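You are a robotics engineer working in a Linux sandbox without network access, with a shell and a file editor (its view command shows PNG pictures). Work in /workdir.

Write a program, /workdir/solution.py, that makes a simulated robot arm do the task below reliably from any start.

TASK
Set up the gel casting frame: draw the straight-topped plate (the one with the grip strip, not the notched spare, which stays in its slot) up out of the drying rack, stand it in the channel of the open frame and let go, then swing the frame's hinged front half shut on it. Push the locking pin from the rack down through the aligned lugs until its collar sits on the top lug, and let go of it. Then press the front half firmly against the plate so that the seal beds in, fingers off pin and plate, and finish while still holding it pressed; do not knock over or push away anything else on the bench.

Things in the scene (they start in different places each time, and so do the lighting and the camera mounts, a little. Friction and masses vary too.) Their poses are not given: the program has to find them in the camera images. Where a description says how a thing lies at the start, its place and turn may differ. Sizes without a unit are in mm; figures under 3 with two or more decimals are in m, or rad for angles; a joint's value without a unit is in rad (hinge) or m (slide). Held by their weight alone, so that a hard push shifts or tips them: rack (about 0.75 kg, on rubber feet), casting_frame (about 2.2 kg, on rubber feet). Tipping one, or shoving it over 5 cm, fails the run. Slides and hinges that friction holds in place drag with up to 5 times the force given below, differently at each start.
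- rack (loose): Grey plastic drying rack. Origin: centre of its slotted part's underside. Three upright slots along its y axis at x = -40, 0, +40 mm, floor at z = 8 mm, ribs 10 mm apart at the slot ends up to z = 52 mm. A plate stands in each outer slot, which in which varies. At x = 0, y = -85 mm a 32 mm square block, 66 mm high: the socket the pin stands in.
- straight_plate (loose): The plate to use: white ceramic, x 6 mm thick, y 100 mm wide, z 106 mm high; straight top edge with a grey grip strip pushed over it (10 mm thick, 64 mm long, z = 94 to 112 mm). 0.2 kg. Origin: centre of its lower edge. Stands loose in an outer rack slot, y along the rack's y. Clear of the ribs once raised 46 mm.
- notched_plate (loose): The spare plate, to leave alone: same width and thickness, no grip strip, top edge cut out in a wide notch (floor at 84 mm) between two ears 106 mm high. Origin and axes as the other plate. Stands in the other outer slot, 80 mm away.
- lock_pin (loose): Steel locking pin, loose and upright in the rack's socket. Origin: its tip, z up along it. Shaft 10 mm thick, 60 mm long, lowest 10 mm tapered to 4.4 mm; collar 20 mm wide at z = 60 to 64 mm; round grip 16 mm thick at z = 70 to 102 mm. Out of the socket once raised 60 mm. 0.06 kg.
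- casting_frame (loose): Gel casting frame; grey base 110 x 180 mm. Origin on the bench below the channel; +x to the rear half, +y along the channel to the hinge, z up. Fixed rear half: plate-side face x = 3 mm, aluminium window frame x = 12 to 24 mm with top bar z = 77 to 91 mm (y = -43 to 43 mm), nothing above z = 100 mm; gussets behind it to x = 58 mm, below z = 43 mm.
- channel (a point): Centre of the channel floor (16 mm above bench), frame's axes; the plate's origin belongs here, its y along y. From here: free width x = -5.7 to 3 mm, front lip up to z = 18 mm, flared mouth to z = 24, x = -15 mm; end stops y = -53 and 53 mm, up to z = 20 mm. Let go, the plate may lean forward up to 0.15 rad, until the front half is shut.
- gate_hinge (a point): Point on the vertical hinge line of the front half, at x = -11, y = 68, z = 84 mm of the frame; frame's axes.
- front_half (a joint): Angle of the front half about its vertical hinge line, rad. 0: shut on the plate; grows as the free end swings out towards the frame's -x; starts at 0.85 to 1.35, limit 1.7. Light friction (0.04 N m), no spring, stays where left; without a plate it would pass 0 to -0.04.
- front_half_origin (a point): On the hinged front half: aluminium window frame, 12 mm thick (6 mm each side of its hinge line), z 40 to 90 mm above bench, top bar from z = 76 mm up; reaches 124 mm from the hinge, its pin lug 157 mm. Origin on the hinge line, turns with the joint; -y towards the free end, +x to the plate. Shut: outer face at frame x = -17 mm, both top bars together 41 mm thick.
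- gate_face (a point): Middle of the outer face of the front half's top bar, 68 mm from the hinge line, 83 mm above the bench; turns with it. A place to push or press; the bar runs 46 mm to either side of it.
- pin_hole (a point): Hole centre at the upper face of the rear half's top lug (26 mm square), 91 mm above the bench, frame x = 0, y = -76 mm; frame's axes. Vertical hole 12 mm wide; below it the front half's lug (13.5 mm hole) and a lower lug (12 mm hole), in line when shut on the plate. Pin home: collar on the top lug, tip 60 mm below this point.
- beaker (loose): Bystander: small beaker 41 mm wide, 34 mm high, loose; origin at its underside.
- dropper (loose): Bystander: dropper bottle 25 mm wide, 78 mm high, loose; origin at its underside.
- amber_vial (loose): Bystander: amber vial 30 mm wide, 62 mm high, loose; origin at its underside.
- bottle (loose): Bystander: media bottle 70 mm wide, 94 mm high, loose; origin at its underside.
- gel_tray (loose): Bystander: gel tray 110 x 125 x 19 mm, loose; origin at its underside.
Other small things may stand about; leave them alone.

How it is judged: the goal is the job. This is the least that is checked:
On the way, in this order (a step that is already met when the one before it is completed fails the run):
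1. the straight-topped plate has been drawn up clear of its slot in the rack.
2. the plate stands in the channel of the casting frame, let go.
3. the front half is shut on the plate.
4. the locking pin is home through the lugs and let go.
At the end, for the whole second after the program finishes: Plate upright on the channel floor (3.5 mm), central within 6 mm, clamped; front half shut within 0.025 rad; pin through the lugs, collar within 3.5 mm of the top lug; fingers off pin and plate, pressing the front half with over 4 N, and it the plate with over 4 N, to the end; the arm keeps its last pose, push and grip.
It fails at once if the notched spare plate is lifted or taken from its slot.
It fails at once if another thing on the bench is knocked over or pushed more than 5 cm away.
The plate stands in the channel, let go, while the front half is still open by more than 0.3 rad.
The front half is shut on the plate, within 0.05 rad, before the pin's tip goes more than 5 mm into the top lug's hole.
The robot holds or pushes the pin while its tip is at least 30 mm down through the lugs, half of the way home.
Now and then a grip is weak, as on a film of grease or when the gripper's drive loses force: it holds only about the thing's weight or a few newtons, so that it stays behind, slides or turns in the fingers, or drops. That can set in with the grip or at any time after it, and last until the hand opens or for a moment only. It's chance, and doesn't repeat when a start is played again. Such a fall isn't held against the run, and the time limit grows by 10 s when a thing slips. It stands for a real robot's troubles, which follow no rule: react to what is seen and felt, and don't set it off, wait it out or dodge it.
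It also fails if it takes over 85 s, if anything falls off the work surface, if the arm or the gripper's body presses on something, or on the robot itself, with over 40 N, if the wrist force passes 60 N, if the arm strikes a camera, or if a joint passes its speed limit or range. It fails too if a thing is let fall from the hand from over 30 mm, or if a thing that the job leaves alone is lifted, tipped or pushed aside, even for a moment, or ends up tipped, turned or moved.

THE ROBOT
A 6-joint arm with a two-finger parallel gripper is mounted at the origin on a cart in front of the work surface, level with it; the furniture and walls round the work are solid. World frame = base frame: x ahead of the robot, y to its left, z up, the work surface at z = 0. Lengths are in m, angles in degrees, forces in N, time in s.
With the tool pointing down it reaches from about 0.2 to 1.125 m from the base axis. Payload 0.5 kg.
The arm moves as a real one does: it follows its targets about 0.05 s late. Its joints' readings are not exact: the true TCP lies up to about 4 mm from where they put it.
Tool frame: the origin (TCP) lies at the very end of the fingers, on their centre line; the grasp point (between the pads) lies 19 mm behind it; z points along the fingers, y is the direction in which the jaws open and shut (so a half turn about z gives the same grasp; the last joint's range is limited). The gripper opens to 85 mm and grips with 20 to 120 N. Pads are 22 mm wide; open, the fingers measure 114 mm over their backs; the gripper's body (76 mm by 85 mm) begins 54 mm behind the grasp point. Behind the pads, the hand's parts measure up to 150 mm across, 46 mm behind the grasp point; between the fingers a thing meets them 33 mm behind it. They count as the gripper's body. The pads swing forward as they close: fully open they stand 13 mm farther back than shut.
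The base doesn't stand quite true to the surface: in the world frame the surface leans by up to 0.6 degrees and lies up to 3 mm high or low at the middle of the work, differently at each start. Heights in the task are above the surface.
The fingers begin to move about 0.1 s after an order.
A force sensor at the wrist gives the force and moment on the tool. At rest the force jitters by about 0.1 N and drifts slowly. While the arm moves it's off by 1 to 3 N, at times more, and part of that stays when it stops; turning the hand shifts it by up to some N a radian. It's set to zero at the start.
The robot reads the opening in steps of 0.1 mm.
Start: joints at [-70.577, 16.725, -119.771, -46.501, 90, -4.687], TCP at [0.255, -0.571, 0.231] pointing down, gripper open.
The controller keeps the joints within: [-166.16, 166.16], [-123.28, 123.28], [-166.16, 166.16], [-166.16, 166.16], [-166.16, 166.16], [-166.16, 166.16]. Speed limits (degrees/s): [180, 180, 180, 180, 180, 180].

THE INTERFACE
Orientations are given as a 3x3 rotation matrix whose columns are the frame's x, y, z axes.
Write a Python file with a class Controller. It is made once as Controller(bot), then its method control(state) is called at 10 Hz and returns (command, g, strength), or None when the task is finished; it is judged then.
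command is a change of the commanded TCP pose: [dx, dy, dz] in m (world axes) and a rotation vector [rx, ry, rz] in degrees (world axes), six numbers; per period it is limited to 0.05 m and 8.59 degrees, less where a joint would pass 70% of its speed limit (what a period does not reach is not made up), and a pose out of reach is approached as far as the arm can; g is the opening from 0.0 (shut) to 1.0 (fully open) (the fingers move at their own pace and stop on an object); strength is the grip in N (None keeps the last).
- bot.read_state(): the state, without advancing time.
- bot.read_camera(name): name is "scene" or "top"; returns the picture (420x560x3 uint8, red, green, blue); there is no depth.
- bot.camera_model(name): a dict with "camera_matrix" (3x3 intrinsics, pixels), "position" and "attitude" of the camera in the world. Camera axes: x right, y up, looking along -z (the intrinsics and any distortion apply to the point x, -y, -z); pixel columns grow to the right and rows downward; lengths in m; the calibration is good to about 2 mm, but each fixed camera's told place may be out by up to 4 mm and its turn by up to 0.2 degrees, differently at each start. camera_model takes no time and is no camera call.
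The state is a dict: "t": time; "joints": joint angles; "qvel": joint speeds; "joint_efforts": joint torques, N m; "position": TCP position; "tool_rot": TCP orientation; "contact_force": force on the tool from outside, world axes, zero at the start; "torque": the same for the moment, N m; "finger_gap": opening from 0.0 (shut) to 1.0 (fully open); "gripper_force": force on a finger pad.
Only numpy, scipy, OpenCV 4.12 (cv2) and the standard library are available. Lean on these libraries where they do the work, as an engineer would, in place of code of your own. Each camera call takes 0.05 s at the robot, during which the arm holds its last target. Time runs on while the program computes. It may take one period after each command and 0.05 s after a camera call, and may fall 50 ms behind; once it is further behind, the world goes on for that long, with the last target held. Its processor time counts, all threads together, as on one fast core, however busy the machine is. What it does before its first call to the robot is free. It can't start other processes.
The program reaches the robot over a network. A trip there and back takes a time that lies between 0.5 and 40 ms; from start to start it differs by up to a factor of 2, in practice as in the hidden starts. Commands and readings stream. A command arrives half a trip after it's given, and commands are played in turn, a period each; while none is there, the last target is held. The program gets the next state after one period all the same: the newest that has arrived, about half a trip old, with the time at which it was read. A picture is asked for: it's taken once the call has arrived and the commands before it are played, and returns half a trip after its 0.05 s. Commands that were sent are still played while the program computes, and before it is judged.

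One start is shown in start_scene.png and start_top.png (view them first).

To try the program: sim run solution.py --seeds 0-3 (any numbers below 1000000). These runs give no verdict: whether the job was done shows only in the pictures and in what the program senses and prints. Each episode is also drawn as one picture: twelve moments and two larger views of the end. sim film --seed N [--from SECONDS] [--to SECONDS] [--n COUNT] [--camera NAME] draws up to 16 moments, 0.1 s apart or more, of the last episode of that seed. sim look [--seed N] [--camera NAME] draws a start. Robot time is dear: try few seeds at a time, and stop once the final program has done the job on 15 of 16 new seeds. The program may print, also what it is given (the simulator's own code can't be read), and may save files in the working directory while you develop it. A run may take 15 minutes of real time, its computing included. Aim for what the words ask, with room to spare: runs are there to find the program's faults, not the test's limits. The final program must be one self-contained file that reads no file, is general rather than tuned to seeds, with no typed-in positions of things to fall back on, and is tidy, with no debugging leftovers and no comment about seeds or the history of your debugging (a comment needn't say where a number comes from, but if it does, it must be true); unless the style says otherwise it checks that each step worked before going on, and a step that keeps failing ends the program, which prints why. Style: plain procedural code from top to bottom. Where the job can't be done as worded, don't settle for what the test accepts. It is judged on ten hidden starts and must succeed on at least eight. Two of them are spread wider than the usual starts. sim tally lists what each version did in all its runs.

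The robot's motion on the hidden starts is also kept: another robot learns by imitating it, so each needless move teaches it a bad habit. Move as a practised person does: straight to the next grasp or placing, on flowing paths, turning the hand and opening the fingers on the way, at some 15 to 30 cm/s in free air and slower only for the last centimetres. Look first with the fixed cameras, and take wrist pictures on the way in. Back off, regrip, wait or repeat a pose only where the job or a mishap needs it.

View /workdir/start_scene.png

View /workdir/start_top.png

```bash
cd /workdir; ls -la; sim --help; sim run --help; sim look --help; sim film --help; nproc; python3 -V
```

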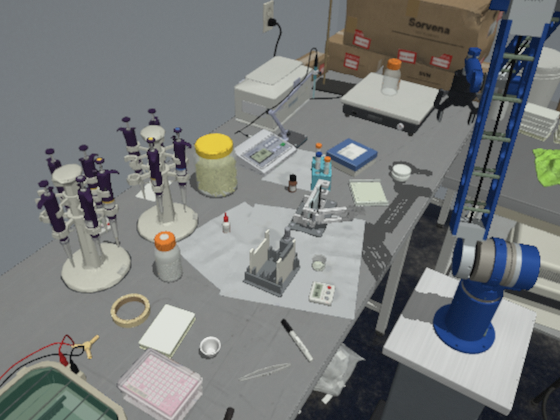

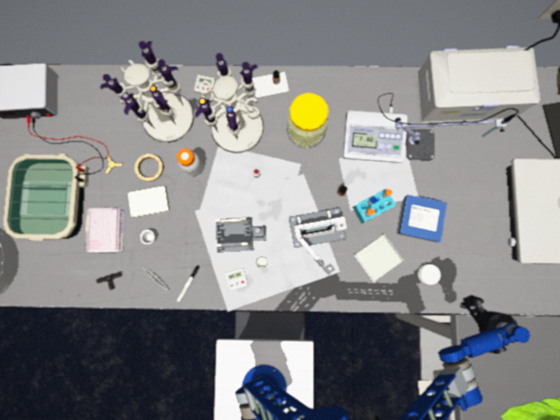

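```text
total 676
drwxr-xr-x  3 agent agent   4096 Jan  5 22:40 .
drwxr-xr-x 23 root  root    4096 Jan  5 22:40 ..
drwxr-xr-x  2 agent agent   4096 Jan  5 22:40 pics
-rw-r--r--  1 agent agent 331133 Jan  1  1970 start_scene.png
-rw-r--r--  1 agent agent 346824 Jan  1  1970 start_top.png
usage: sim [-h] {run,look,film,tally} ...

positional arguments:
  {run,look,film,tally}

options:
  -h, --help            show this help message and exit
usage: sim run [-h] [--seeds SEEDS] [--film] program

positional arguments:
  program

options:
  -h, --help     show this help message and exit
  --seeds SEEDS
  --film
usage: sim look [-h] [--seed SEED] [--camera CAMERA]

options:
  -h, --help       show this help message and exit
  --seed SEED
  --camera CAMERA
usage: sim film [-h] [--seed SEED] [--from START] [--to STOP] [--n N]
                [--camera CAMERA]

options:
  -h, --help       show this help message and exit
  --seed SEED
  --from START
  --to STOP
  --n N
  --camera CAMERA
4
Python 3.13.15
```

```bash
cd /workdir; mkdir -p data; cat > grab.py <<'E'
import numpy as np, pickle, os, time
class Controller:
    def __init__(s, bot):
        s.bot=bot
    def control(s, st):
        b=s.bot
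        d={'state':st}
        for n in ('scene','top'):
            d[n]=[b.read_camera(n) for _ in range(3)]
            d[n+'_m']=b.camera_model(n)
        k=len([f for f in os.listdir('data') if f.startswith('s')])
        pickle.dump(d,open('data/s%03d.pkl'%k,'wb'))
        if k<2: print(st,d['scene_m'],d['top_m'])
        print(k)
        return None
E
time sim run grab.py --seeds 0-0; time sim run grab.py --seeds 1-1;  ls data pics; sim tally; time sim look --seed 2 --camera top
```

```text
seed 0: ran (1.63 s)
  peaks (forces smoothed over 0.04 s; joint_speed as a share of its limit): {'wrist_N': 0.15, 'joint_speed': 0.0}
  printed:
    {'t': 0.0, 'joints': array([ -70.57727288,   16.76922961, -119.84182133,  -46.47045159,
             90.00024104,   -4.68813519]), 'qvel': array([ 0.06695253, -0.0251396 , -0.21926273, -0.03537904, -0.12717272,
           -0.00792057]), 'joint_efforts': array([-3.25074251e-02, -1.73636295e+01,  1.33025223e+01, -1.76519232e+00,
           -2.55267477e-03,  5.05266248e-03]), 'position': array([ 0.25505934, -0.56975385,  0.23020278]), 'tool_rot': array([[ 4.08502513e-01, -9.12756834e-01, -8.12047041e-04],
           [-9.12753919e-01, -4.08503269e-01,  2.31566755e-03],
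           [-2.44536525e-03, -2.04756893e-04, -9.99996989e-01]]), 'contact_force': array([0., 0., 0.]), 'torque': array([-5.18391453e-05, -7.29393336e-04,  4.41217614e-04]), 'gripper_force': 0.0, 'finger_gap': 0.9996955503512881} {'camera_matrix': array([[484.42007014,   0.        , 277.01216201],
           [  0.        , 484.42007014, 214.95998719],
           [  0.        ,   0.        ,   1.        ]]), 'position': array([0.03450403, 0.89076171, 0.96875009]), 'attitude': array([[-0.89118253,  0.27531368, -0.3605497 ],
           [-0.45311673, -0.578564  ,  0.67819534],
           [-0.02188462,  0.76776694,  0.64035536]])} {'camera_matrix': array([[404.26684079,   0.        , 271.18821675],
           [  0.        , 404.26684079, 213.47488333],
           [  0.        ,   0.        ,   1.        ]]), 'position': array([ 0.38623492, -0.02626007,  1.38644093]), 'attitude': array([[ 0.00405783,  0.99043793, -0.13789936],
           [-0.99998617,  0.00355771, -0.00387299],
           [-0.00334535,  0.13791317,  0.99043867]])}
    0
1 run
seed 1: ran (1.64 s)
  peaks (forces smoothed over 0.04 s; joint_speed as a share of its limit): {'wrist_N': 0.15, 'joint_speed': 0.0}
  printed:
    {'t': 0.0, 'joints': array([ -70.57742576,   16.76991952, -119.84242621,  -46.47109919,
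             90.00009409,   -4.6864848 ]), 'qvel': array([-0.03019769,  0.04701941, -0.16187131, -0.00969335,  0.11789847,
            0.10970622]), 'joint_efforts': array([ 1.50213786e-01, -2.27134675e+01,  1.32652170e+01, -1.76095617e+00,
            1.94361356e-02,  1.17804543e-02]), 'position': array([ 0.25505615, -0.56975141,  0.23019207]), 'tool_rot': array([[ 4.08473777e-01, -9.12769689e-01, -8.18215832e-04],
           [-9.12766749e-01, -4.08474546e-01,  2.32546954e-03],
           [-2.45683845e-03, -2.03053121e-04, -9.99996961e-01]]), 'contact_force': array([0., 0., 0.]), 'torque': array([0.00845408, 0.00563573, 0.00318559]), 'gripper_force': 0.0, 'finger_gap': 0.9996955503512881} {'camera_matrix': array([[484.42007014,   0.        , 277.01216201],
           [  0.        , 484.42007014, 214.95998719],
           [  0.        ,   0.        ,   1.        ]]), 'position': array([0.0576515 , 0.91446938, 0.96891333]), 'attitude': array([[-0.87116761,  0.31781016, -0.37425085],
           [-0.49096901, -0.55758685,  0.66936264],
           [ 0.0040529 ,  0.76687262,  0.64178654]])} {'camera_matrix': array([[404.26684079,   0.        , 271.18821675],
           [  0.        , 404.26684079, 213.47488333],
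           [  0.        ,   0.        ,   1.        ]]), 'position': array([ 0.39968285, -0.02923249,  1.38198471]), 'attitude': array([[-0.01922035,  0.99426025, -0.10524794],
           [-0.99979417, -0.0184293 ,  0.00848356],
           [ 0.00649523,  0.10538933,  0.99440983]])}
    1
1 run
data:
s000.pkl
s001.pkl

pics:
version 1, grab.py: 2 runs, on seeds 0-1; peak wrist force 0 N, highest fall 0 mm, largest shift of a thing to be left alone 0 mm
The program as it stands hasn't run.
picture: /workdir/pics/look_1.png

real	0m7.808s
user	0m0.017s
sys	0m0.012s

real	0m5.393s
user	0m0.025s
sys	0m0.000s

real	0m2.583s
user	0m0.020s
sys	0m0.004s
```

```bash
cd /workdir; for i in $(seq 2 15); do sim run grab.py --seeds $i-$i | grep -v peaks| tr '\n' ' '; done; cat > v.py <<'E'
import pickle,numpy as np,cv2,sys
D=[pickle.load(open('data/s%03d.pkl'%k,'rb')) for k in range(16)]
for n in('top','scene'):
    im=np.vstack([np.hstack([D[r*3+c][n][0] for c in range(3)]) for r in range(4)])
    cv2.imwrite('pics/all_%s.png'%n,im[:,:,::-1])
    a=np.array(D[0][n],float);print(np.std(a[0]-a[1])/1.41, D[0][n+'_m'].keys())
E
python3 v.py; file pics/*; python3 -c "import matplotlib, numba, torch"; pip list 2>/dev/null; which gcc
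```

View /workdir/pics/all_top.png

View /workdir/pics/all_scene.png

```text
seed 2: ran (1.63 s)   printed:     2 1 run seed 3: ran (1.64 s)   printed:     3 1 run seed 4: ran (1.63 s)   printed:     4 1 run seed 5: ran (1.65 s)   printed:     5 1 run seed 6: ran (1.64 s)   printed:     6 1 run seed 7: ran (1.63 s)   printed:     7 1 run seed 8: ran (1.64 s)   printed:     8 1 run seed 9: ran (1.64 s)   printed:     9 1 run seed 10: ran (1.64 s)   printed:     10 1 run seed 11: ran (1.63 s)   printed:     11 1 run seed 12: ran (1.62 s)   printed:     12 1 run seed 13: ran (1.63 s)   printed:     13 1 run seed 14: ran (1.62 s)   printed:     14 1 run seed 15: ran (1.64 s)   printed:     15 1 run 1.365111143221416 dict_keys(['camera_matrix', 'position', 'attitude'])
0.7323514641683432 dict_keys(['camera_matrix', 'position', 'attitude'])
bash: file: command not found
Traceback (most recent call last):
  File "<string>", line 1, in <module>
    import matplotlib, numba, torch
ModuleNotFoundError: No module named 'matplotlib'
which: no gcc in (/usr/local/sbin:/usr/local/bin:/usr/sbin:/usr/bin:/sbin:/bin)
```

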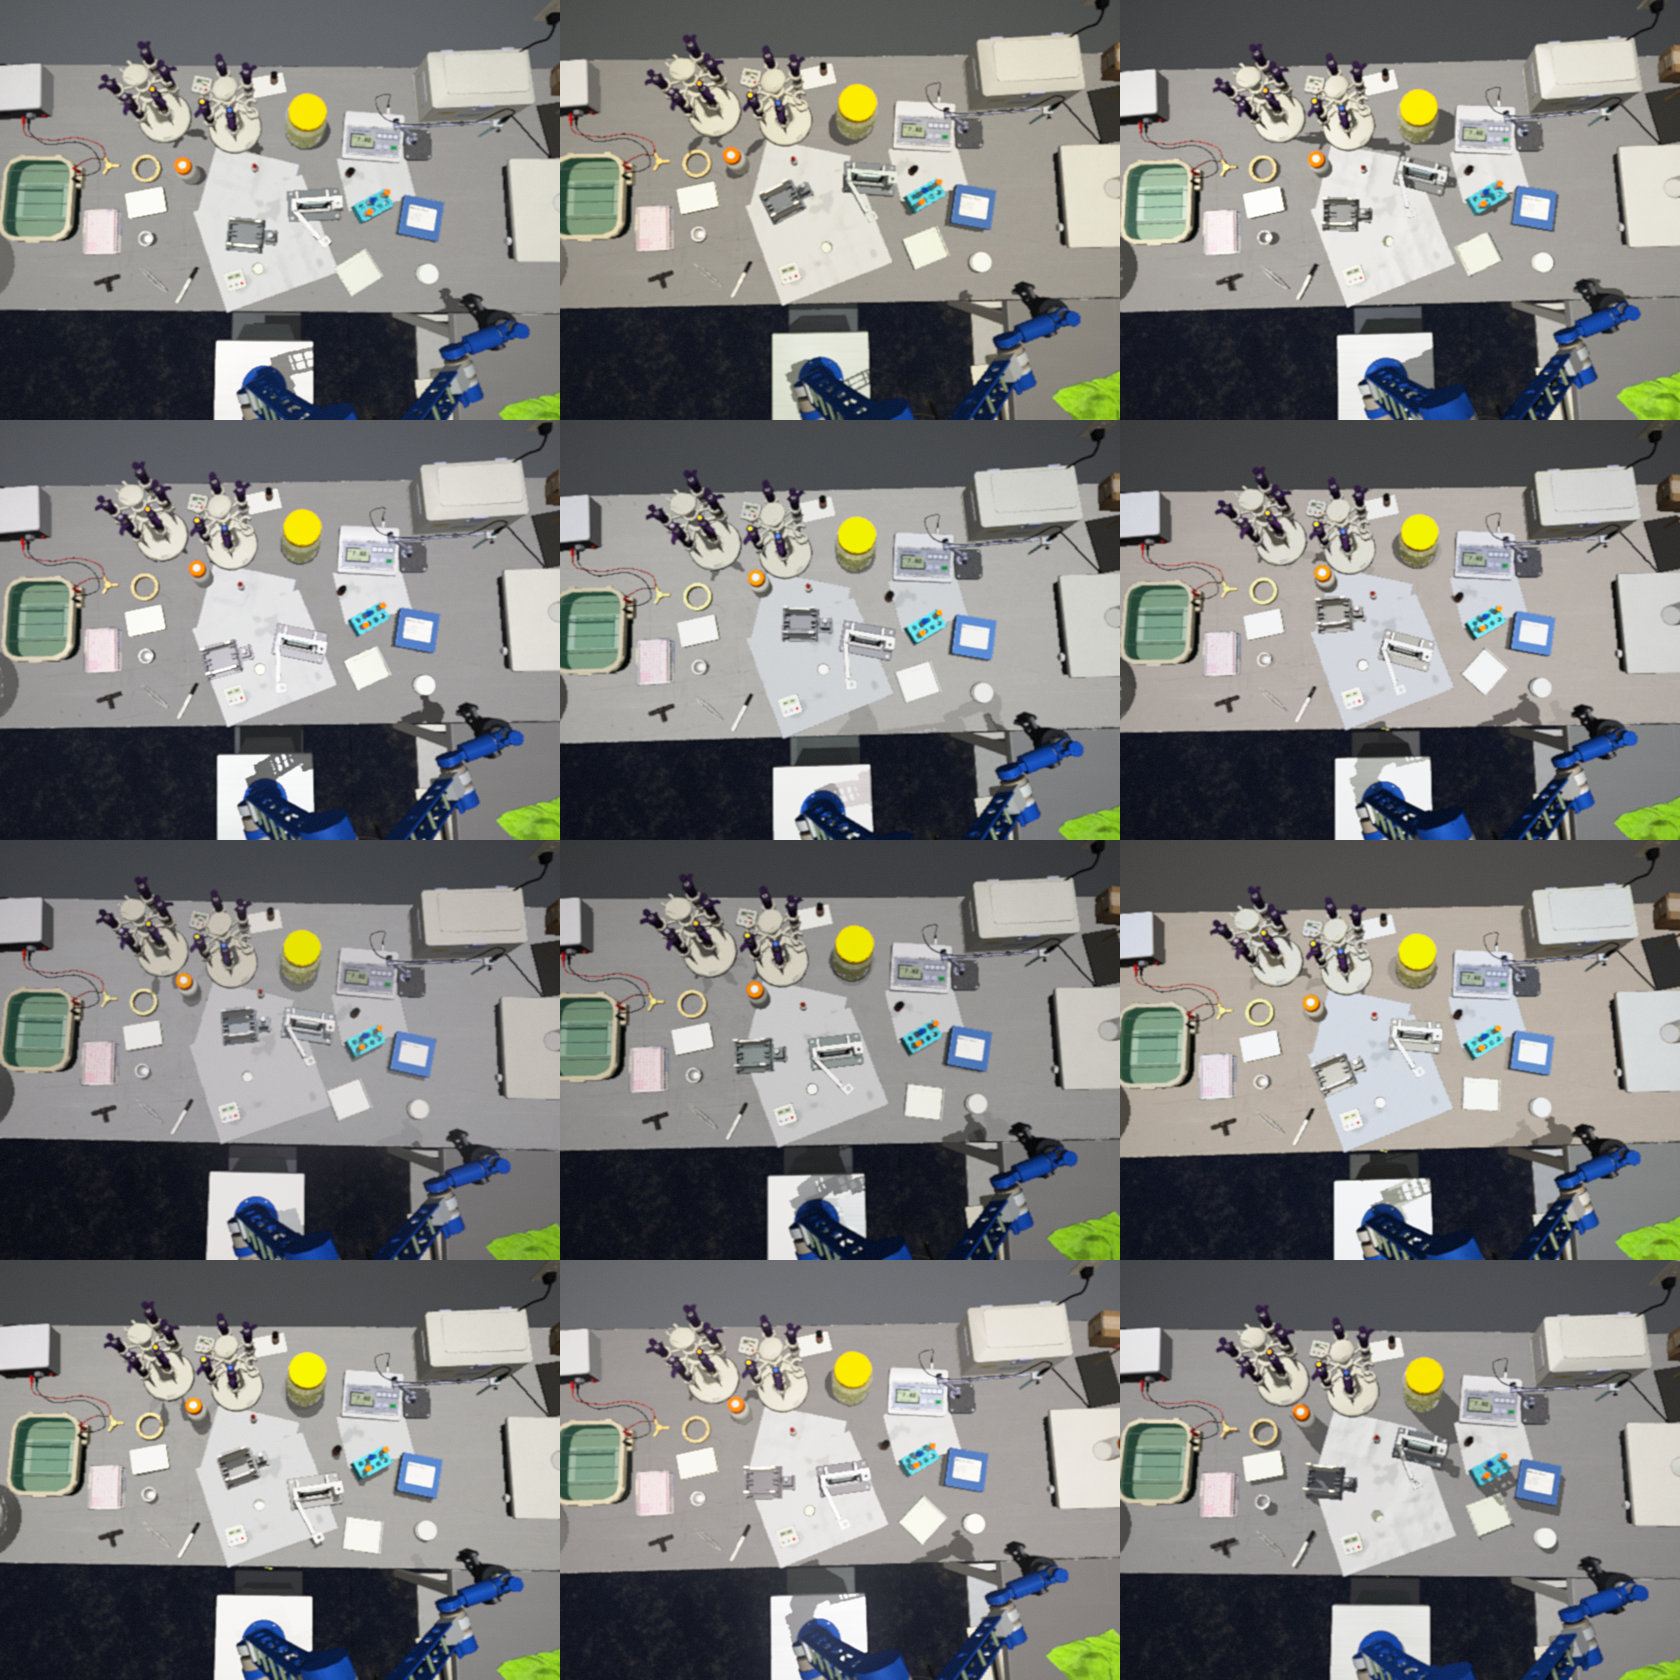

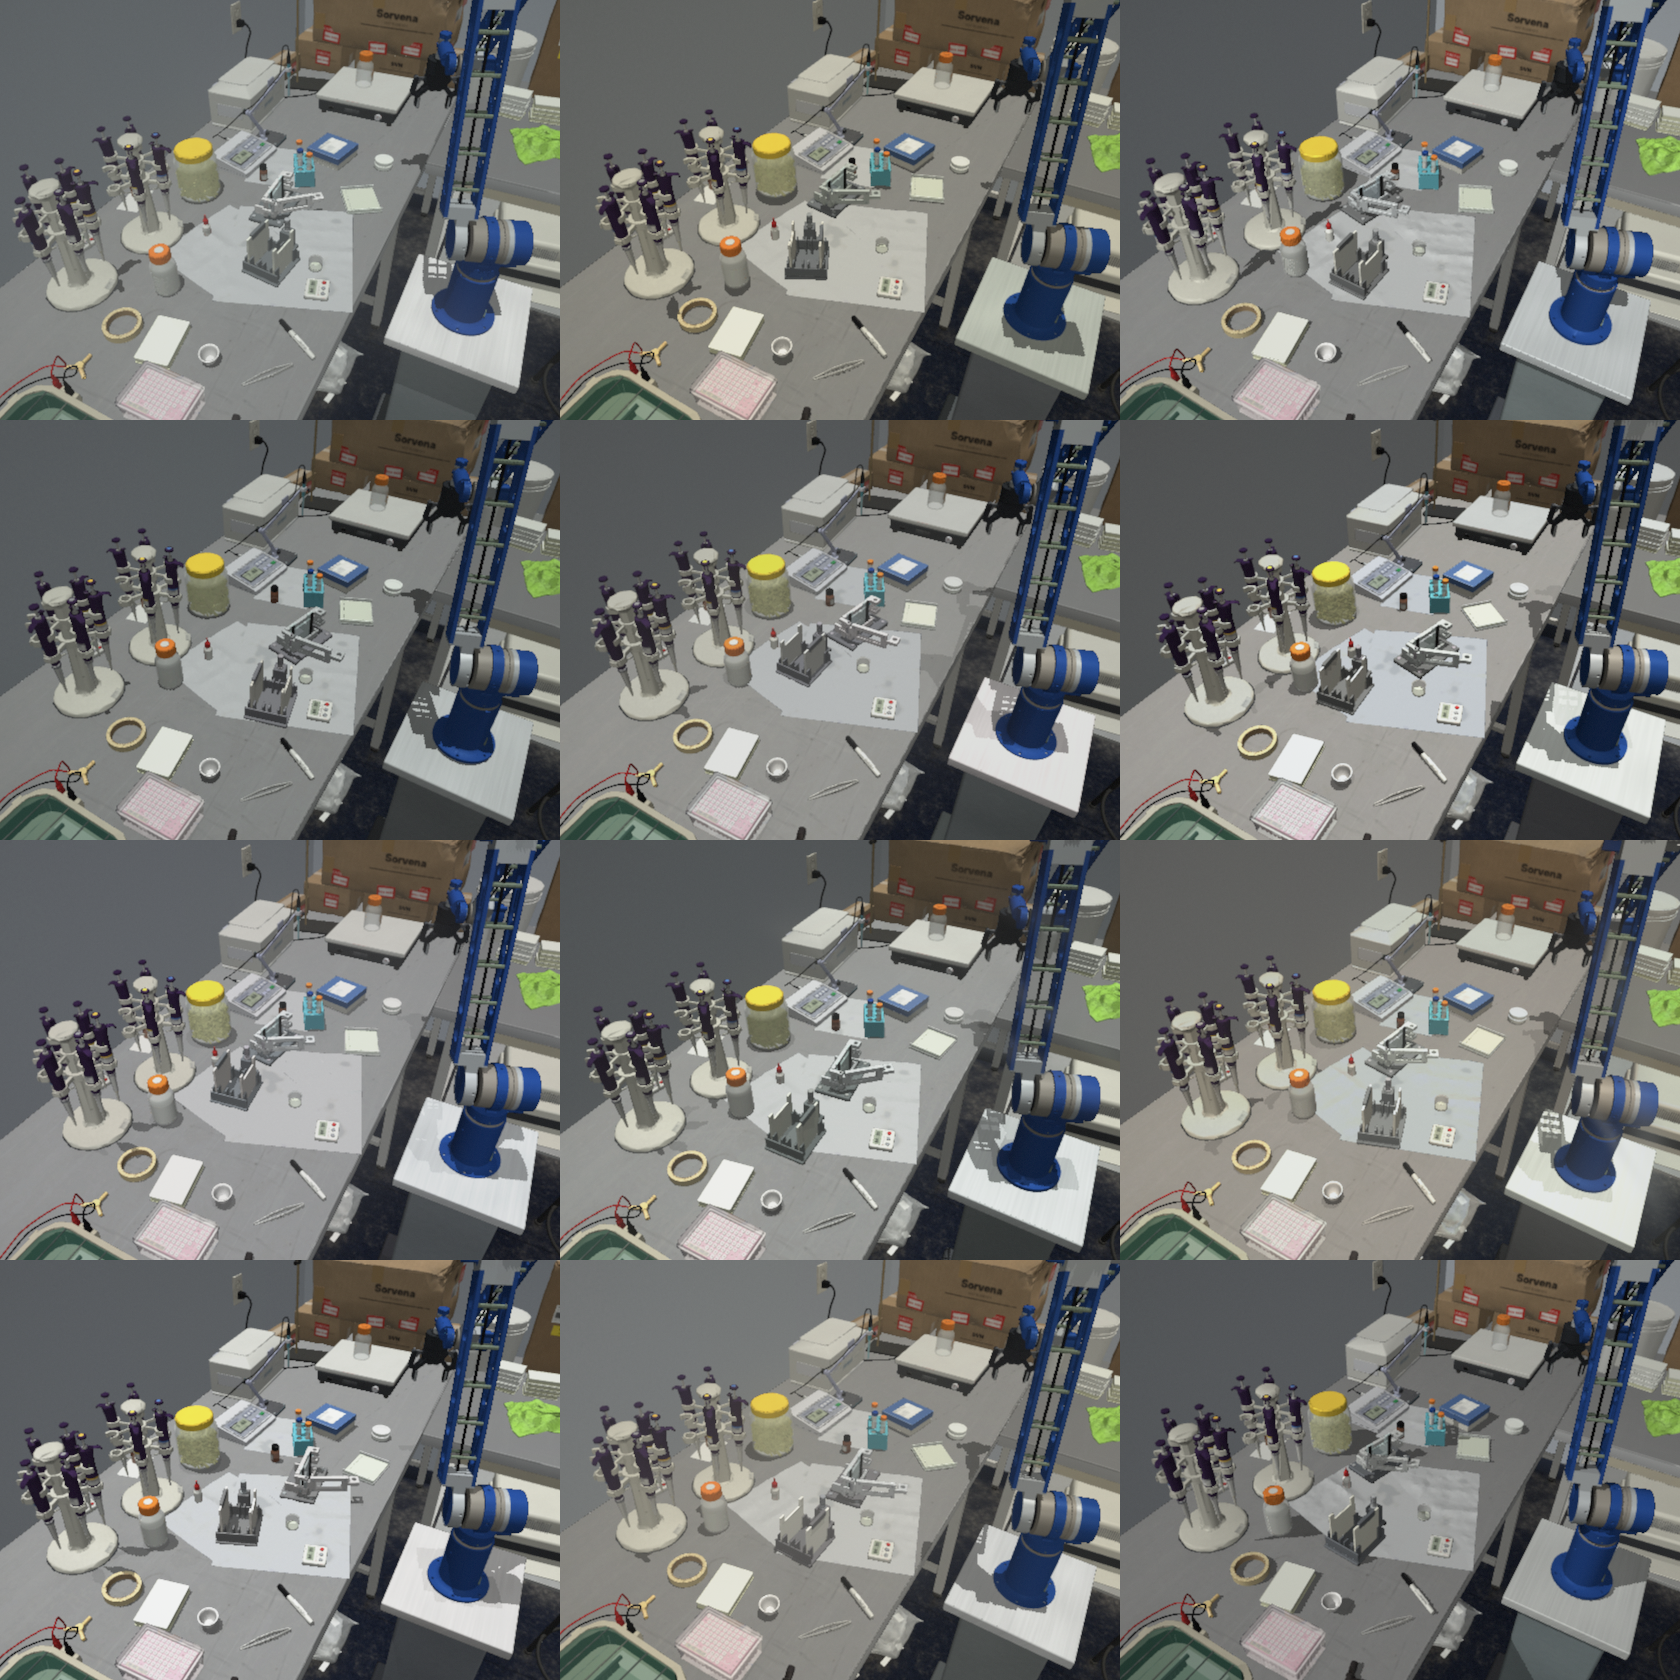

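```bash
cd /workdir; cat > v2.py <<'E'
import pickle,numpy as np,cv2,sys
D=[pickle.load(open('data/s%03d.pkl'%k,'rb')) for k in range(16)]
def crop(k,n,u,v,r=42,s=6):
    im=np.mean(D[k][n],0).astype(np.uint8)
    return cv2.resize(im[v-r:v+r,u-r:u+r],None,fx=s,fy=s,interpolation=cv2.INTER_CUBIC)
a=np.vstack([np.hstack([crop(0,'top',315,212),crop(7,'top',278,218),crop(11,'top',300,195)]),
np.hstack([crop(5,'scene',310,228),crop(7,'scene',293,228),crop(9,'scene',318,215)]),
np.hstack([crop(3,'scene',305,215),crop(8,'scene',282,210),crop(4,'scene',305,205)])])
cv2.imwrite('pics/z1.png',a[:,:,::-1])
a=np.vstack([np.hstack([crop(0,'top',250,235),crop(3,'top',225,238),crop(11,'top',210,220)]),
np.hstack([crop(5,'scene',225,258),crop(7,'scene',235,285),crop(9,'scene',240,255)]),
np.hstack([crop(3,'scene',270,272),crop(2,'scene',238,265),crop(4,'scene',245,230)])])
cv2.imwrite('pics/z2.png',a[:,:,::-1])
E
python3 v2.py; python3 -c "
import cv2;print(cv2.imread('pics/look_1.png').shape)"; sim look --camera foo; sim film --seed 15 --n 2; ls pics
```

View /workdir/pics/z1.png

View /workdir/pics/z2.png

```text
(420, 560, 3)
picture: /workdir/pics/part_0_15.png
all_scene.png
all_top.png
look_1.png
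part_0_15.png
z1.png
z2.png
refused: cameras: scene, top
```

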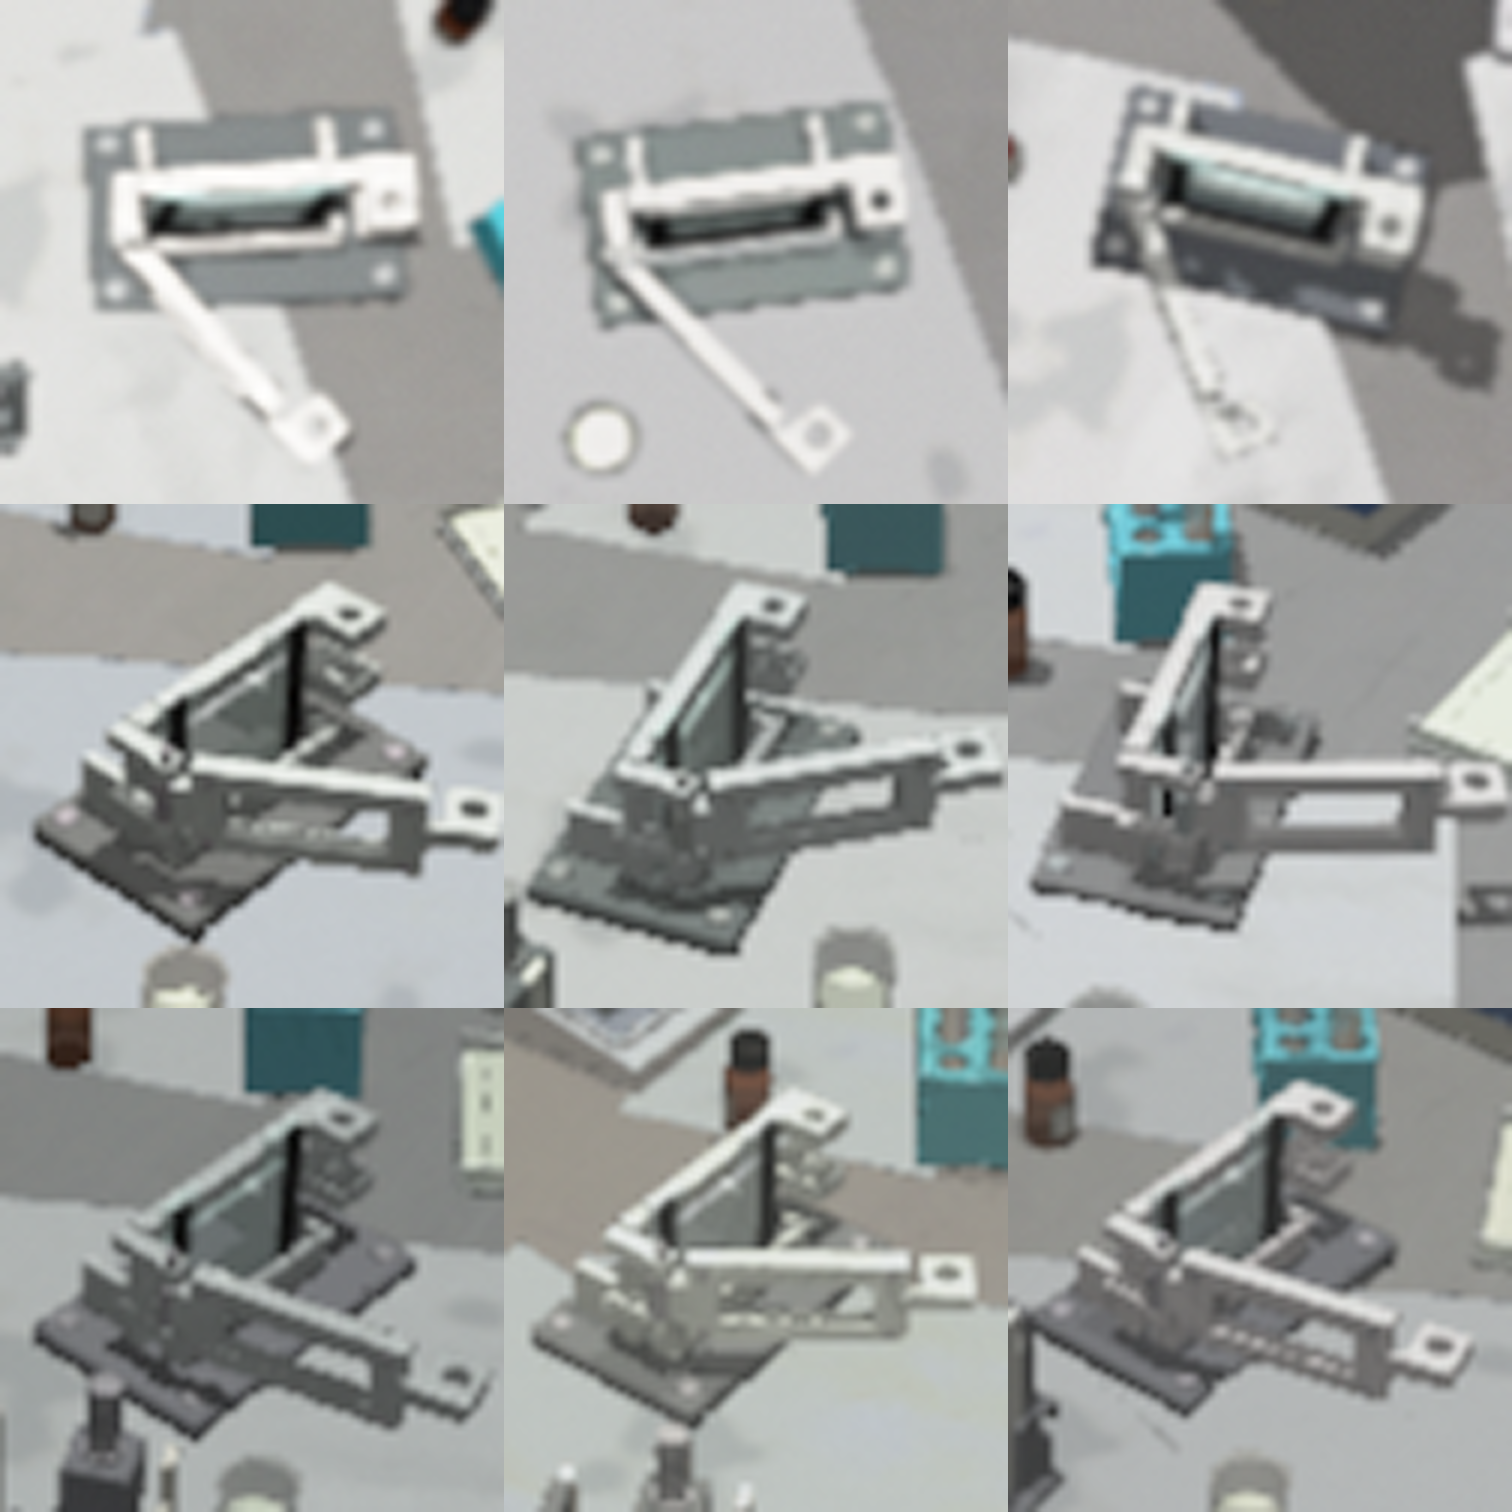

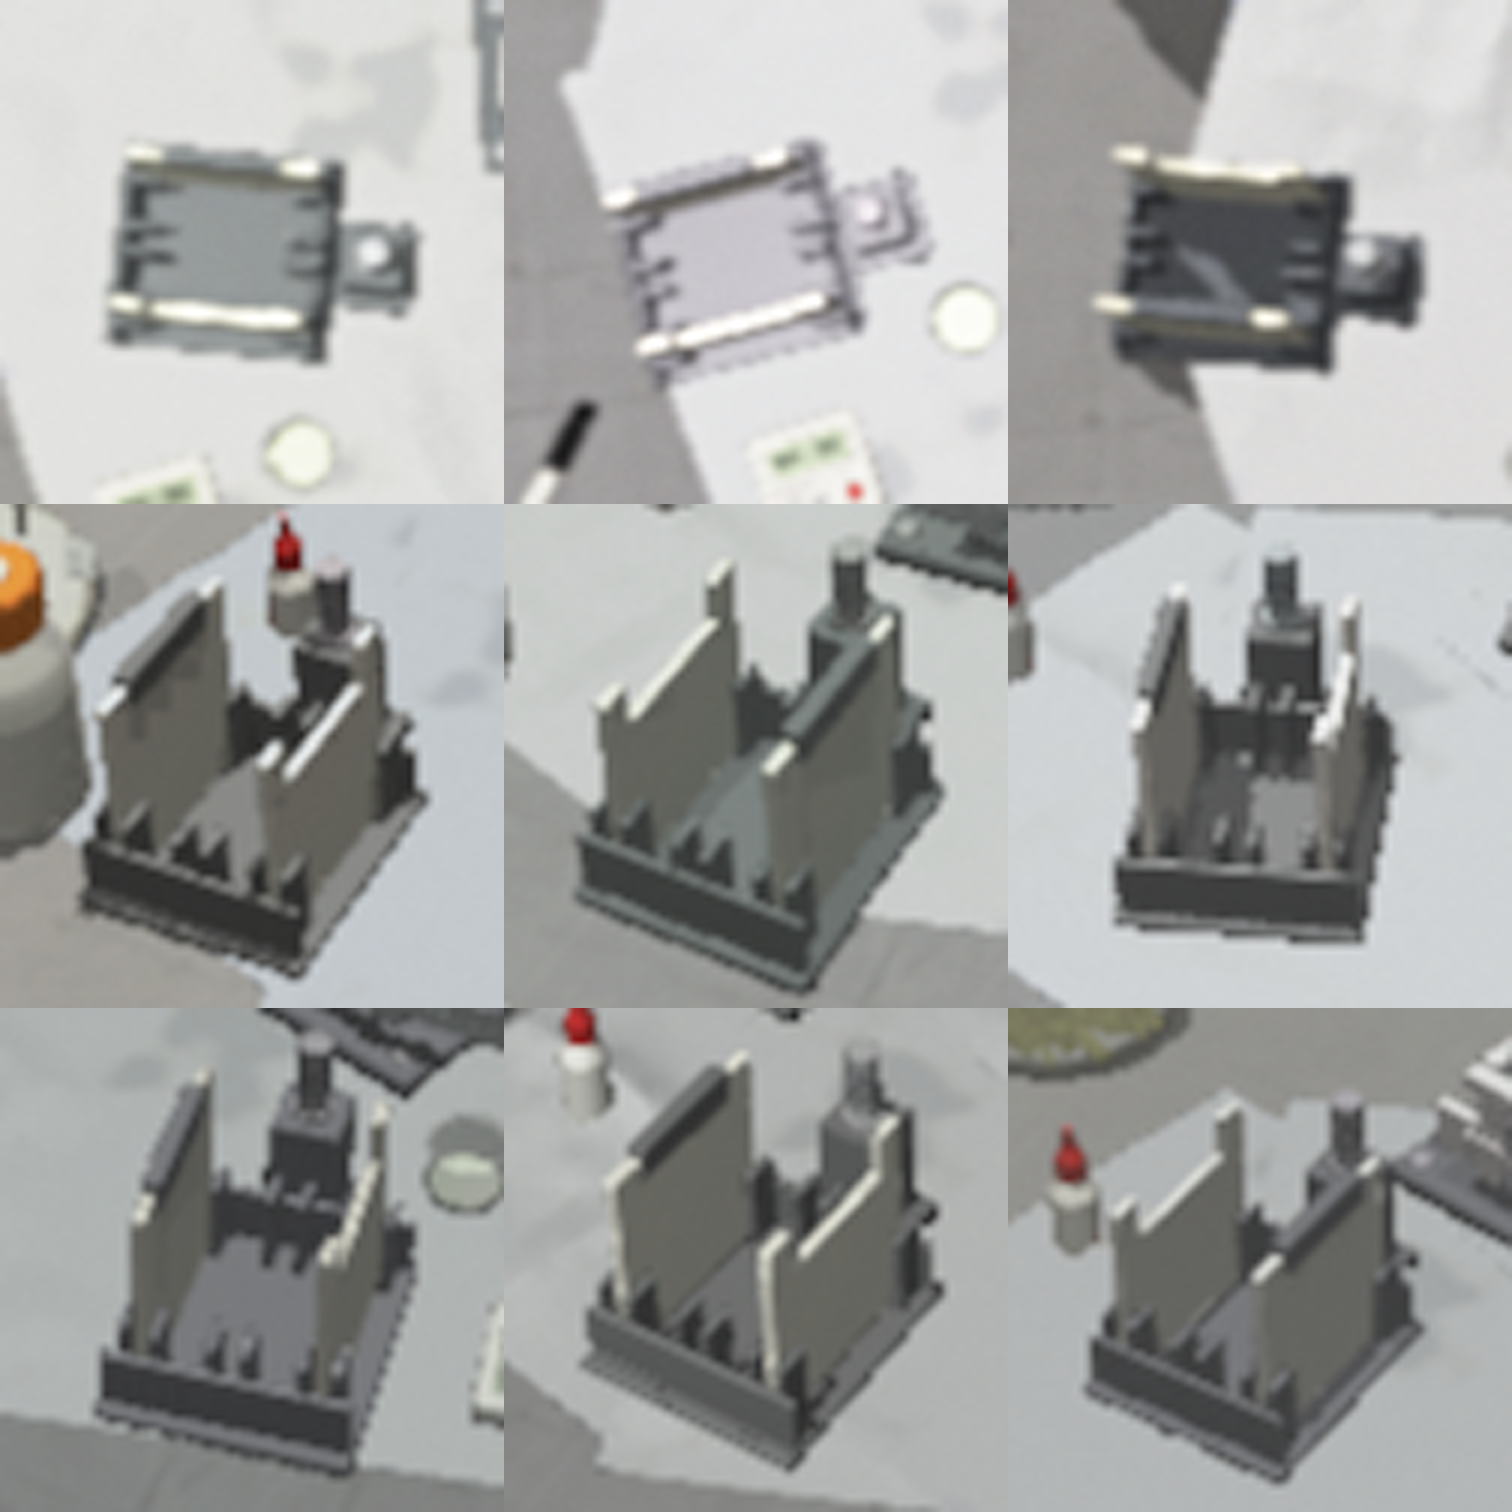

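```bash
cd /workdir; cat > shapes.py <<'E'
# (material, x0, x1, y0, y1, z0, z1); a material ending in "o" marks an upright cylinder
RACK = [("rack", -55, 55, -60, 60, 1, 8), ("rack", -55, 55, 53, 58, 8, 34), ("rack", -55, 55, -58, -53, 8, 34),
        ("rack", -22, 22, -107, -60, 1, 8), ("rack", -16, 16, -101, -69, 8, 66)]
RACK += [("rib", x - 1.5, x + 1.5, y, y + 16, 8, 50) for x in (-46.5, -33.5, -6.5, 6.5, 33.5, 46.5) for y in (-53, 37)]
STRAIGHT = [("ceramic", -3, 3, -50, 50, 0, 106), ("strip", -5, 5, -32, 32, 94, 112)]
NOTCHED = [("ceramic", -3, 3, -50, 50, 0, 84), ("ceramic", -3, 3, -50, -38, 84, 106), ("ceramic", -3, 3, 38, 50, 84, 106)]
PIN = [("round steel", -5, 5, -5, 5, 4, 60), ("round steel", -10, 10, -10, 10, 60, 64), ("round steel", -8, 8, -8, 8, 64, 102)]
FRAME = [("base", -50, 60, -90, 90, 2, 10), ("alu", 12, 24, -66, 66, 10, 91), ("glass", 4, 12, -42, 42, 16, 92),
         ("seal", 3, 12, -50, -42, 16, 92), ("seal", 3, 12, 42, 50, 16, 92), ("seal", -8, 3, -50, 50, 10, 16),
         ("alu", -13, 24, -89, -63, 84, 91), ("lug", -13, 24, -89, -63, 50, 58), ("round hole", -6, 6, -82, -70, 90, 91.1),
         ("alu", -15, 24, 60, 76, 84, 91), ("alu", -15, 24, 60, 76, 10, 38), ("lip", -15, -8, -56, 56, 10, 38),
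         ("lip", -8, 12, -59, -53, 10, 36),
         ("alu", 24, 58, -55, -49, 10, 42), ("alu", 24, 58, 49, 55, 10, 42)]
FRAME += [("round screw", x - 5, x + 5, y - 5, y + 5, 10, 12) for x in (-37, 47) for y in (-77, 77)]
GATE = [("alu", -6, 6, -124, 6, 76, 90), ("alu", -6, 6, -124, 6, 40, 50), ("alu", -6, 6, -124, -110, 50, 76),
        ("alu", -6, 6, -26, 6, 50, 76), ("alu", -2, 24, -157, -131, 68, 76), ("alu", -6, 6, -135, -124, 68, 76), ("round eye", 4.3, 17.7, -150.7, -137.3, 75, 76.1)]
E
cat > vis.py <<'E'
import cv2
import numpy as np
from scipy.spatial.transform import Rotation
from shapes import *
cv2.setNumThreads(1)
SUB = 3

def pose(x=0.0, y=0.0, z=0.0, yaw=0.0, lean=0.0, roll=0.0):
    T = np.eye(4)
    T[:3, :3] = Rotation.from_euler("ZYX", [yaw, lean, roll]).as_matrix()
    T[:3, 3] = x, y, z
    return T

def at(T, points):
    return np.asarray(points, float) @ T[:3, :3].T + T[:3, 3]

def make_view(model, picture):
    P = model["camera_matrix"] @ np.diag([1.0, -1.0, -1.0]) @ np.asarray(model["attitude"]).T
    return {"P": P, "eye": 1000 * np.asarray(model["position"]), "grey": np.float32(picture).mean(axis=2)}

def project(view, points):
    h = (points - view["eye"]) @ view["P"].T
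    return h[..., :2] / h[..., 2:]

def corners(parts):
    b = np.array([p[1:] for p in parts], float)
    return np.stack([b[:, [i, j, k]] for i in (0, 1) for j in (2, 3) for k in (4, 5)], axis=1)

def cast(part, eye, rays):
    """Depth at which rays (3, ...) meet a part (inf: never), and the axis of the face they meet."""
    ends = [((part[1 + 2 * a] - eye[a]) / rays[a], (part[2 + 2 * a] - eye[a]) / rays[a]) for a in range(3)]
    near, far = [np.minimum(*e) for e in ends], [np.maximum(*e) for e in ends]
    if part[0].startswith("round"):
        x, y = (part[1] + part[2]) / 2 - eye[0], (part[3] + part[4]) / 2 - eye[1]
        flat = rays[0] ** 2 + rays[1] ** 2
        middle = (x * rays[0] + y * rays[1]) / flat
        chord = (((part[2] - part[1]) / 2) ** 2 - (x * rays[1] - y * rays[0]) ** 2 / flat) / flat
        chord = np.sign(chord) * np.sqrt(abs(chord))
        near[:2], far[:2] = [middle - chord] * 2, [middle + chord] * 2
    depth = np.maximum(np.maximum(near[0], near[1]), near[2])
    face = np.where(depth == near[2], 2, depth != near[0])
    return np.where(depth < np.minimum(np.minimum(far[0], far[1]), far[2]), depth, np.inf), face

def render(view, bodies, low, size):
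    u, v = (np.float32(low[a] + (np.arange(size[a] * SUB) + 0.5) / SUB - 0.5) for a in (0, 1))
    depth = np.full((len(v), len(u)), 1e4, np.float32)
    label, owner, materials = np.zeros(depth.shape, np.int32), np.zeros(depth.shape, np.float32), {}
    for index, (parts, T) in enumerate(bodies):
        M = np.float32(T[:3, :3].T @ np.linalg.inv(view["P"]))
        eye = at(np.linalg.inv(T), view["eye"]).tolist()
        outline = (project(view, at(T, corners(parts))) - low + 0.5) * SUB
        for part, a, b in zip(parts, outline.min(1).clip(0).astype(int), outline.max(1).clip(0).astype(int) + 1):
            box = np.s_[a[1]:b[1], a[0]:b[0]]
            d, face = cast(part, eye, [m[0] * u[box[1]] + (m[1] * v[box[0], None] + m[2]) for m in M])
            front = d < depth[box]
            np.copyto(depth[box], d, where=front)
            np.copyto(label[box], 1 + 3 * materials.setdefault(part[0], len(materials)) + face, where=front)
            owner[box][front] = index
    return depth, label, owner

def compare(view, bodies, window=None):
    outline = np.vstack([project(view, at(T, corners(parts))).reshape(-1, 2) for parts, T in bodies])
    limit = np.array(view["grey"].shape[::-1])
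    low = np.clip(outline.min(0).astype(int) - 5, 0, limit - 8)
    w, h = np.clip(outline.max(0).astype(int) + 7, low + 8, limit) - low
    if window is not None: low,(w,h)=window
    seen = view["grey"][low[1]:low[1] + h, low[0]:low[0] + w]
    depth, label, owner = render(view, bodies, low, (w, h))
    pixel = (np.arange(h * SUB) // SUB)[:, None] * w + np.arange(w * SUB) // SUB
    count = label.max() + 1
    cover = np.float32(np.bincount((pixel * count + label).ravel(), minlength=h * w * count).reshape(h, w, count)) / SUB ** 2
    cover = cv2.GaussianBlur(cover, (5, 5), view.get("blur",0.65)).reshape(h, w, count)
    bare = np.float32(cover[..., 0] > 0.97)
    ground = sum(k * cv2.GaussianBlur(np.dstack([seen * bare, bare]), (0, 0), s) for k, s in ((1, 1.2), (0.01, 4)))
    ground = ground[..., 0] / (ground[..., 1] + 1e-9)
    on = bare == 0
    A, rest = cover[on][:, 1:], (seen - cover[..., 0] * ground)[on]
    weight = np.ones(len(A), np.float32)
    for _ in range(3):
        shades = np.linalg.solve((A.T * weight) @ A + 0.02 * np.eye(count - 1), (A.T * weight) @ rest + 0.02 * seen.mean()).clip(0,270)
        error = rest - A @ shades
        weight = np.float32(1 / (1 + (error / 15) ** 2))
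    drawn = np.where(on, cover[..., 1:] @ shades + cover[..., 0] * ground, ground)
    nearest = cv2.erode(np.round(depth) * 8 + owner, np.ones((4 * SUB + 1,) * 2))[SUB // 2::SUB, SUB // 2::SUB][on]
    rows, cols = np.nonzero(on)
    rays = np.c_[cols + low[0], rows + low[1], np.ones(len(rows))] @ np.linalg.inv(view["P"]).T
    slope = np.stack(np.gradient(drawn)[::-1], axis=-1)[on]
    return dict(error=error, weight=weight, slope=slope, points=view["eye"] + rays * (nearest // 8)[:, None], owner=(nearest % 8).astype(int),
      gain=np.log1p(((seen-ground)[on]/15)**2).sum()-np.log1p((error/15)**2).sum(), cost=np.log1p((error/15)**2).mean(), drawn=drawn, seen=seen, window=(low,(w,h)),on=on)

def fit(views, build, start, spread, rounds, prior=None):
    """build(q, k): bodies in view k"""
    q, spread = np.array(start, float), np.array(spread, float)
    prior = q.copy() if prior is None else prior
    for _ in range(rounds):
        H, g, out = np.eye(len(q)), (prior - q) / spread, []
        for k, view in enumerate(views):
            bodies = build(q, k)
            c = compare(view, bodies)
            out.append(c)
            back = np.linalg.inv([T for _, T in bodies])
            here, J = project(view, c["points"]), []
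            for nudge in np.diag(spread) * 1e-3:
                shift = (np.array([T for _, T in build(q + nudge, k)]) @ back)[c["owner"]]
                moved = np.einsum("nij,nj->ni", shift[:, :3, :3], c["points"]) + shift[:, :3, 3]
                J.append(-1e3 * ((project(view, moved) - here) * c["slope"]).sum(1))
            J = np.array(J)
            H += (J * c["weight"]) @ J.T / 25 ** 2
            g += (J * c["weight"]) @ c["error"] / 25 ** 2
        q += spread * np.linalg.solve(H, g)
    return q, out

def search(view, bodies, yaws, count):
    """Coarse (x, y, yaw) candidates"""
    cell, low, size, pad = 4.0, np.array([200.0, -500.0]), (150, 250), 40
    marks = []
    for parts, T in bodies:
        for part, c in zip(parts, at(T, corners(parts))):
            for a, b in ((1, 3), (5, 7), (1, 5), (3, 7)):
                n = int(np.linalg.norm(c[b] - c[a]) // 18)
                marks += [(*(c[a] + (c[b] - c[a]) * (i + 0.5) / n), b - a == 4) for i in range(n)]
    marks = np.array(marks)
    hidden = np.zeros(len(marks), bool)
    for parts, T in bodies:
        for c in at(T, corners(parts)):
            hidden |= ((marks[:, :2] > c.min(0)[:2] - 1) & (marks[:, :2] < c.max(0)[:2] + 1)).all(1) & (marks[:, 2] < c[:, 2].max() - 1)
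    marks = marks[~hidden]
    level = np.round(marks[:, 2] / 10).astype(int)
    x, y = np.meshgrid(*(low[a] + cell * np.arange(-pad, size[a] + pad) for a in (0, 1)), indexing="ij")
    edges = {}
    for z in set(level):
        plan = cv2.remap(view["grey"], np.float32(project(view, np.dstack([x, y, 0 * x + 10 * z]))), None, cv2.INTER_LINEAR)
        gx, gy = np.gradient(plan)
        norm = gx ** 2 + gy ** 2 + 8 ** 2
        edges[z] = [cv2.GaussianBlur(e / norm, (0, 0), 0.9) for e in (gx ** 2 - gy ** 2, 2 * gx * gy)]
    scores = np.zeros((len(yaws), *size), np.float32)
    for score, yaw in zip(scores, yaws):
        along = {z: cv2.addWeighted(e[0], np.cos(2 * yaw), e[1], np.sin(2 * yaw), 0) for z, e in edges.items()}
        for (i, j, _), z, across in zip(np.round(at(pose(yaw=yaw), marks[:, :3]) / cell).astype(int) + pad, level, marks[:, 3]):
            (np.subtract if across else np.add)(score, along[z][i:i + size[0], j:j + size[1]], out=score)
    found = []
    for _ in range(count):
        k, i, j = np.unravel_index(scores.argmax(), scores.shape)
        found.append((*(low + cell * np.array([i, j])), yaws[k], scores[k,i,j]/len(marks)))
        scores[np.cos(yaws - yaws[k]) > 0.9, max(i - 3, 0):i + 4, max(j - 3, 0):j + 4] = -1e3
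    return found
E
cat > t1.py <<'E'
import os; os.environ['OPENBLAS_NUM_THREADS']='1'
import pickle,time
from vis import *
np.set_printoptions(precision=2,suppress=True,linewidth=200)
for k in range(16):
    d=pickle.load(open('data/s%03d.pkl'%k,'rb'))
    v=make_view(d['top_m'],d['top'][0]); t=time.time()
    Y=np.radians(np.arange(-180,180,5))
    r=search(v,[(RACK,pose()),(STRAIGHT,pose(40,0,8)),(STRAIGHT,pose(-40,0,8))],Y,3)
    f=search(v,[(FRAME,pose())],Y,3)
    print(k,np.ravel(r),'\n  ',np.ravel(f),time.time()-t)
E
python3 t1.py
```

```text
0 [ 500.     68.     -0.09    0.48  500.     68.      3.05    0.43  380.   -312.     -2.62    0.41] 
   [ 600.   -160.      0.      0.45  612.   -168.     -3.05    0.41  604.   -176.      0.09    0.4 ] 0.16092920303344727
1 [ 588.    128.      0.44    0.48  588.    128.     -2.71    0.44  424.   -352.     -2.79    0.41] 
   [ 656.   -168.     -0.09    0.42  644.   -168.      3.05    0.36  664.   -172.      3.05    0.34] 0.13510894775390625
2 [ 560.    144.      0.      0.48  560.    144.     -3.14    0.44  412.   -324.      0.44    0.4 ] 
   [ 688.   -136.     -0.26    0.44  704.   -144.      2.97    0.4   700.   -168.     -3.05    0.32] 0.13147187232971191
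3 [ 468.    136.      0.26    0.43  432.   -352.     -2.71    0.39  468.    136.     -2.88    0.37] 
   [ 512.   -124.     -0.17    0.42  524.   -136.      2.97    0.37  512.   -140.     -0.26    0.33] 0.12894606590270996
4 [ 616.     60.     -0.09    0.46  616.     64.      3.05    0.42  412.   -328.     -2.88    0.39] 
   [ 548.   -160.     -0.17    0.46  564.   -164.      2.97    0.41  548.   -176.     -0.17    0.35] 0.12900590896606445
5 [ 428.   -352.     -2.36    0.4   428.   -352.      0.79    0.4   636.    164.      0.09    0.38] 
   [504.   -84.    -0.26   0.44 512.   -92.     2.88   0.38 520.   -72.     2.88   0.33] 0.13512945175170898
6 [ 644.     72.      0.09    0.47  644.     72.     -3.05    0.44  404.   -308.     -2.79    0.39] 
   [ 652.   -164.     -0.17    0.4   664.   -172.      3.05    0.34  636.   -164.      3.05    0.33] 0.13258600234985352
7 [ 548.    204.      0.09    0.43  388.   -364.      3.05    0.4   388.   -364.     -0.17    0.39] 
   [556.   -72.     0.09   0.5  568.   -72.    -3.05   0.44 556.   -88.     0.09   0.38] 0.1325235366821289
8 [ 424.   -344.      3.05    0.39  500.    148.      0.35    0.39  424.   -344.     -0.09    0.38] 
   [ 624.   -124.     -0.09    0.41  636.   -132.      3.05    0.35  564.   -440.      1.4     0.32] 0.13183164596557617
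9 [ 584.    100.      0.35    0.53  584.    100.     -2.79    0.49  364.   -328.      3.05    0.39] 
   [ 500.   -164.      0.17    0.41  512.   -172.     -2.97    0.37  512.   -156.     -2.97    0.35] 0.13400721549987793
10 [ 392.   -364.     -2.36    0.41  392.   -364.      0.79    0.39  532.    180.      0.      0.38] 
   [ 536.    -96.      0.09    0.47  548.   -100.     -3.05    0.44  548.    -76.     -3.05    0.35] 0.13293790817260742
11 [ 548.    192.     -0.09    0.42  548.    196.      3.05    0.38  444.   -356.     -2.79    0.36] 
   [ 668.   -124.     -0.26    0.48  680.   -132.      2.97    0.43  664.   -140.     -0.26    0.34] 0.13151240348815918
12 [ 556.    216.      0.      0.44  360.   -316.     -2.88    0.42  360.   -316.      0.26    0.4 ] 
   [696.   -44.    -0.26   0.49 712.   -52.     2.97   0.38 692.   -60.    -0.26   0.36] 0.13709688186645508
13 [ 444.   -372.     -2.44    0.44  444.   -372.      0.7     0.41  620.    212.      0.09    0.39] 
   [516.   -84.    -0.35   0.48 524.   -92.     2.79   0.43 532.   -68.     2.79   0.36] 0.13260769844055176
14 [ 416.   -348.     -2.44    0.42  596.    208.      0.44    0.41  416.   -348.      0.7     0.39] 
   [ 568.   -128.      0.09    0.45  580.   -132.     -3.05    0.43  564.   -144.      0.      0.35] 0.13410496711730957
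15 [ 416.   -320.     -2.44    0.42  416.   -320.      0.7     0.4   604.    180.     -0.09    0.36] 
   [ 664.    -68.     -0.09    0.42  564.   -436.      1.4     0.32  684.    -72.      3.05    0.32] 0.1316230297088623
```

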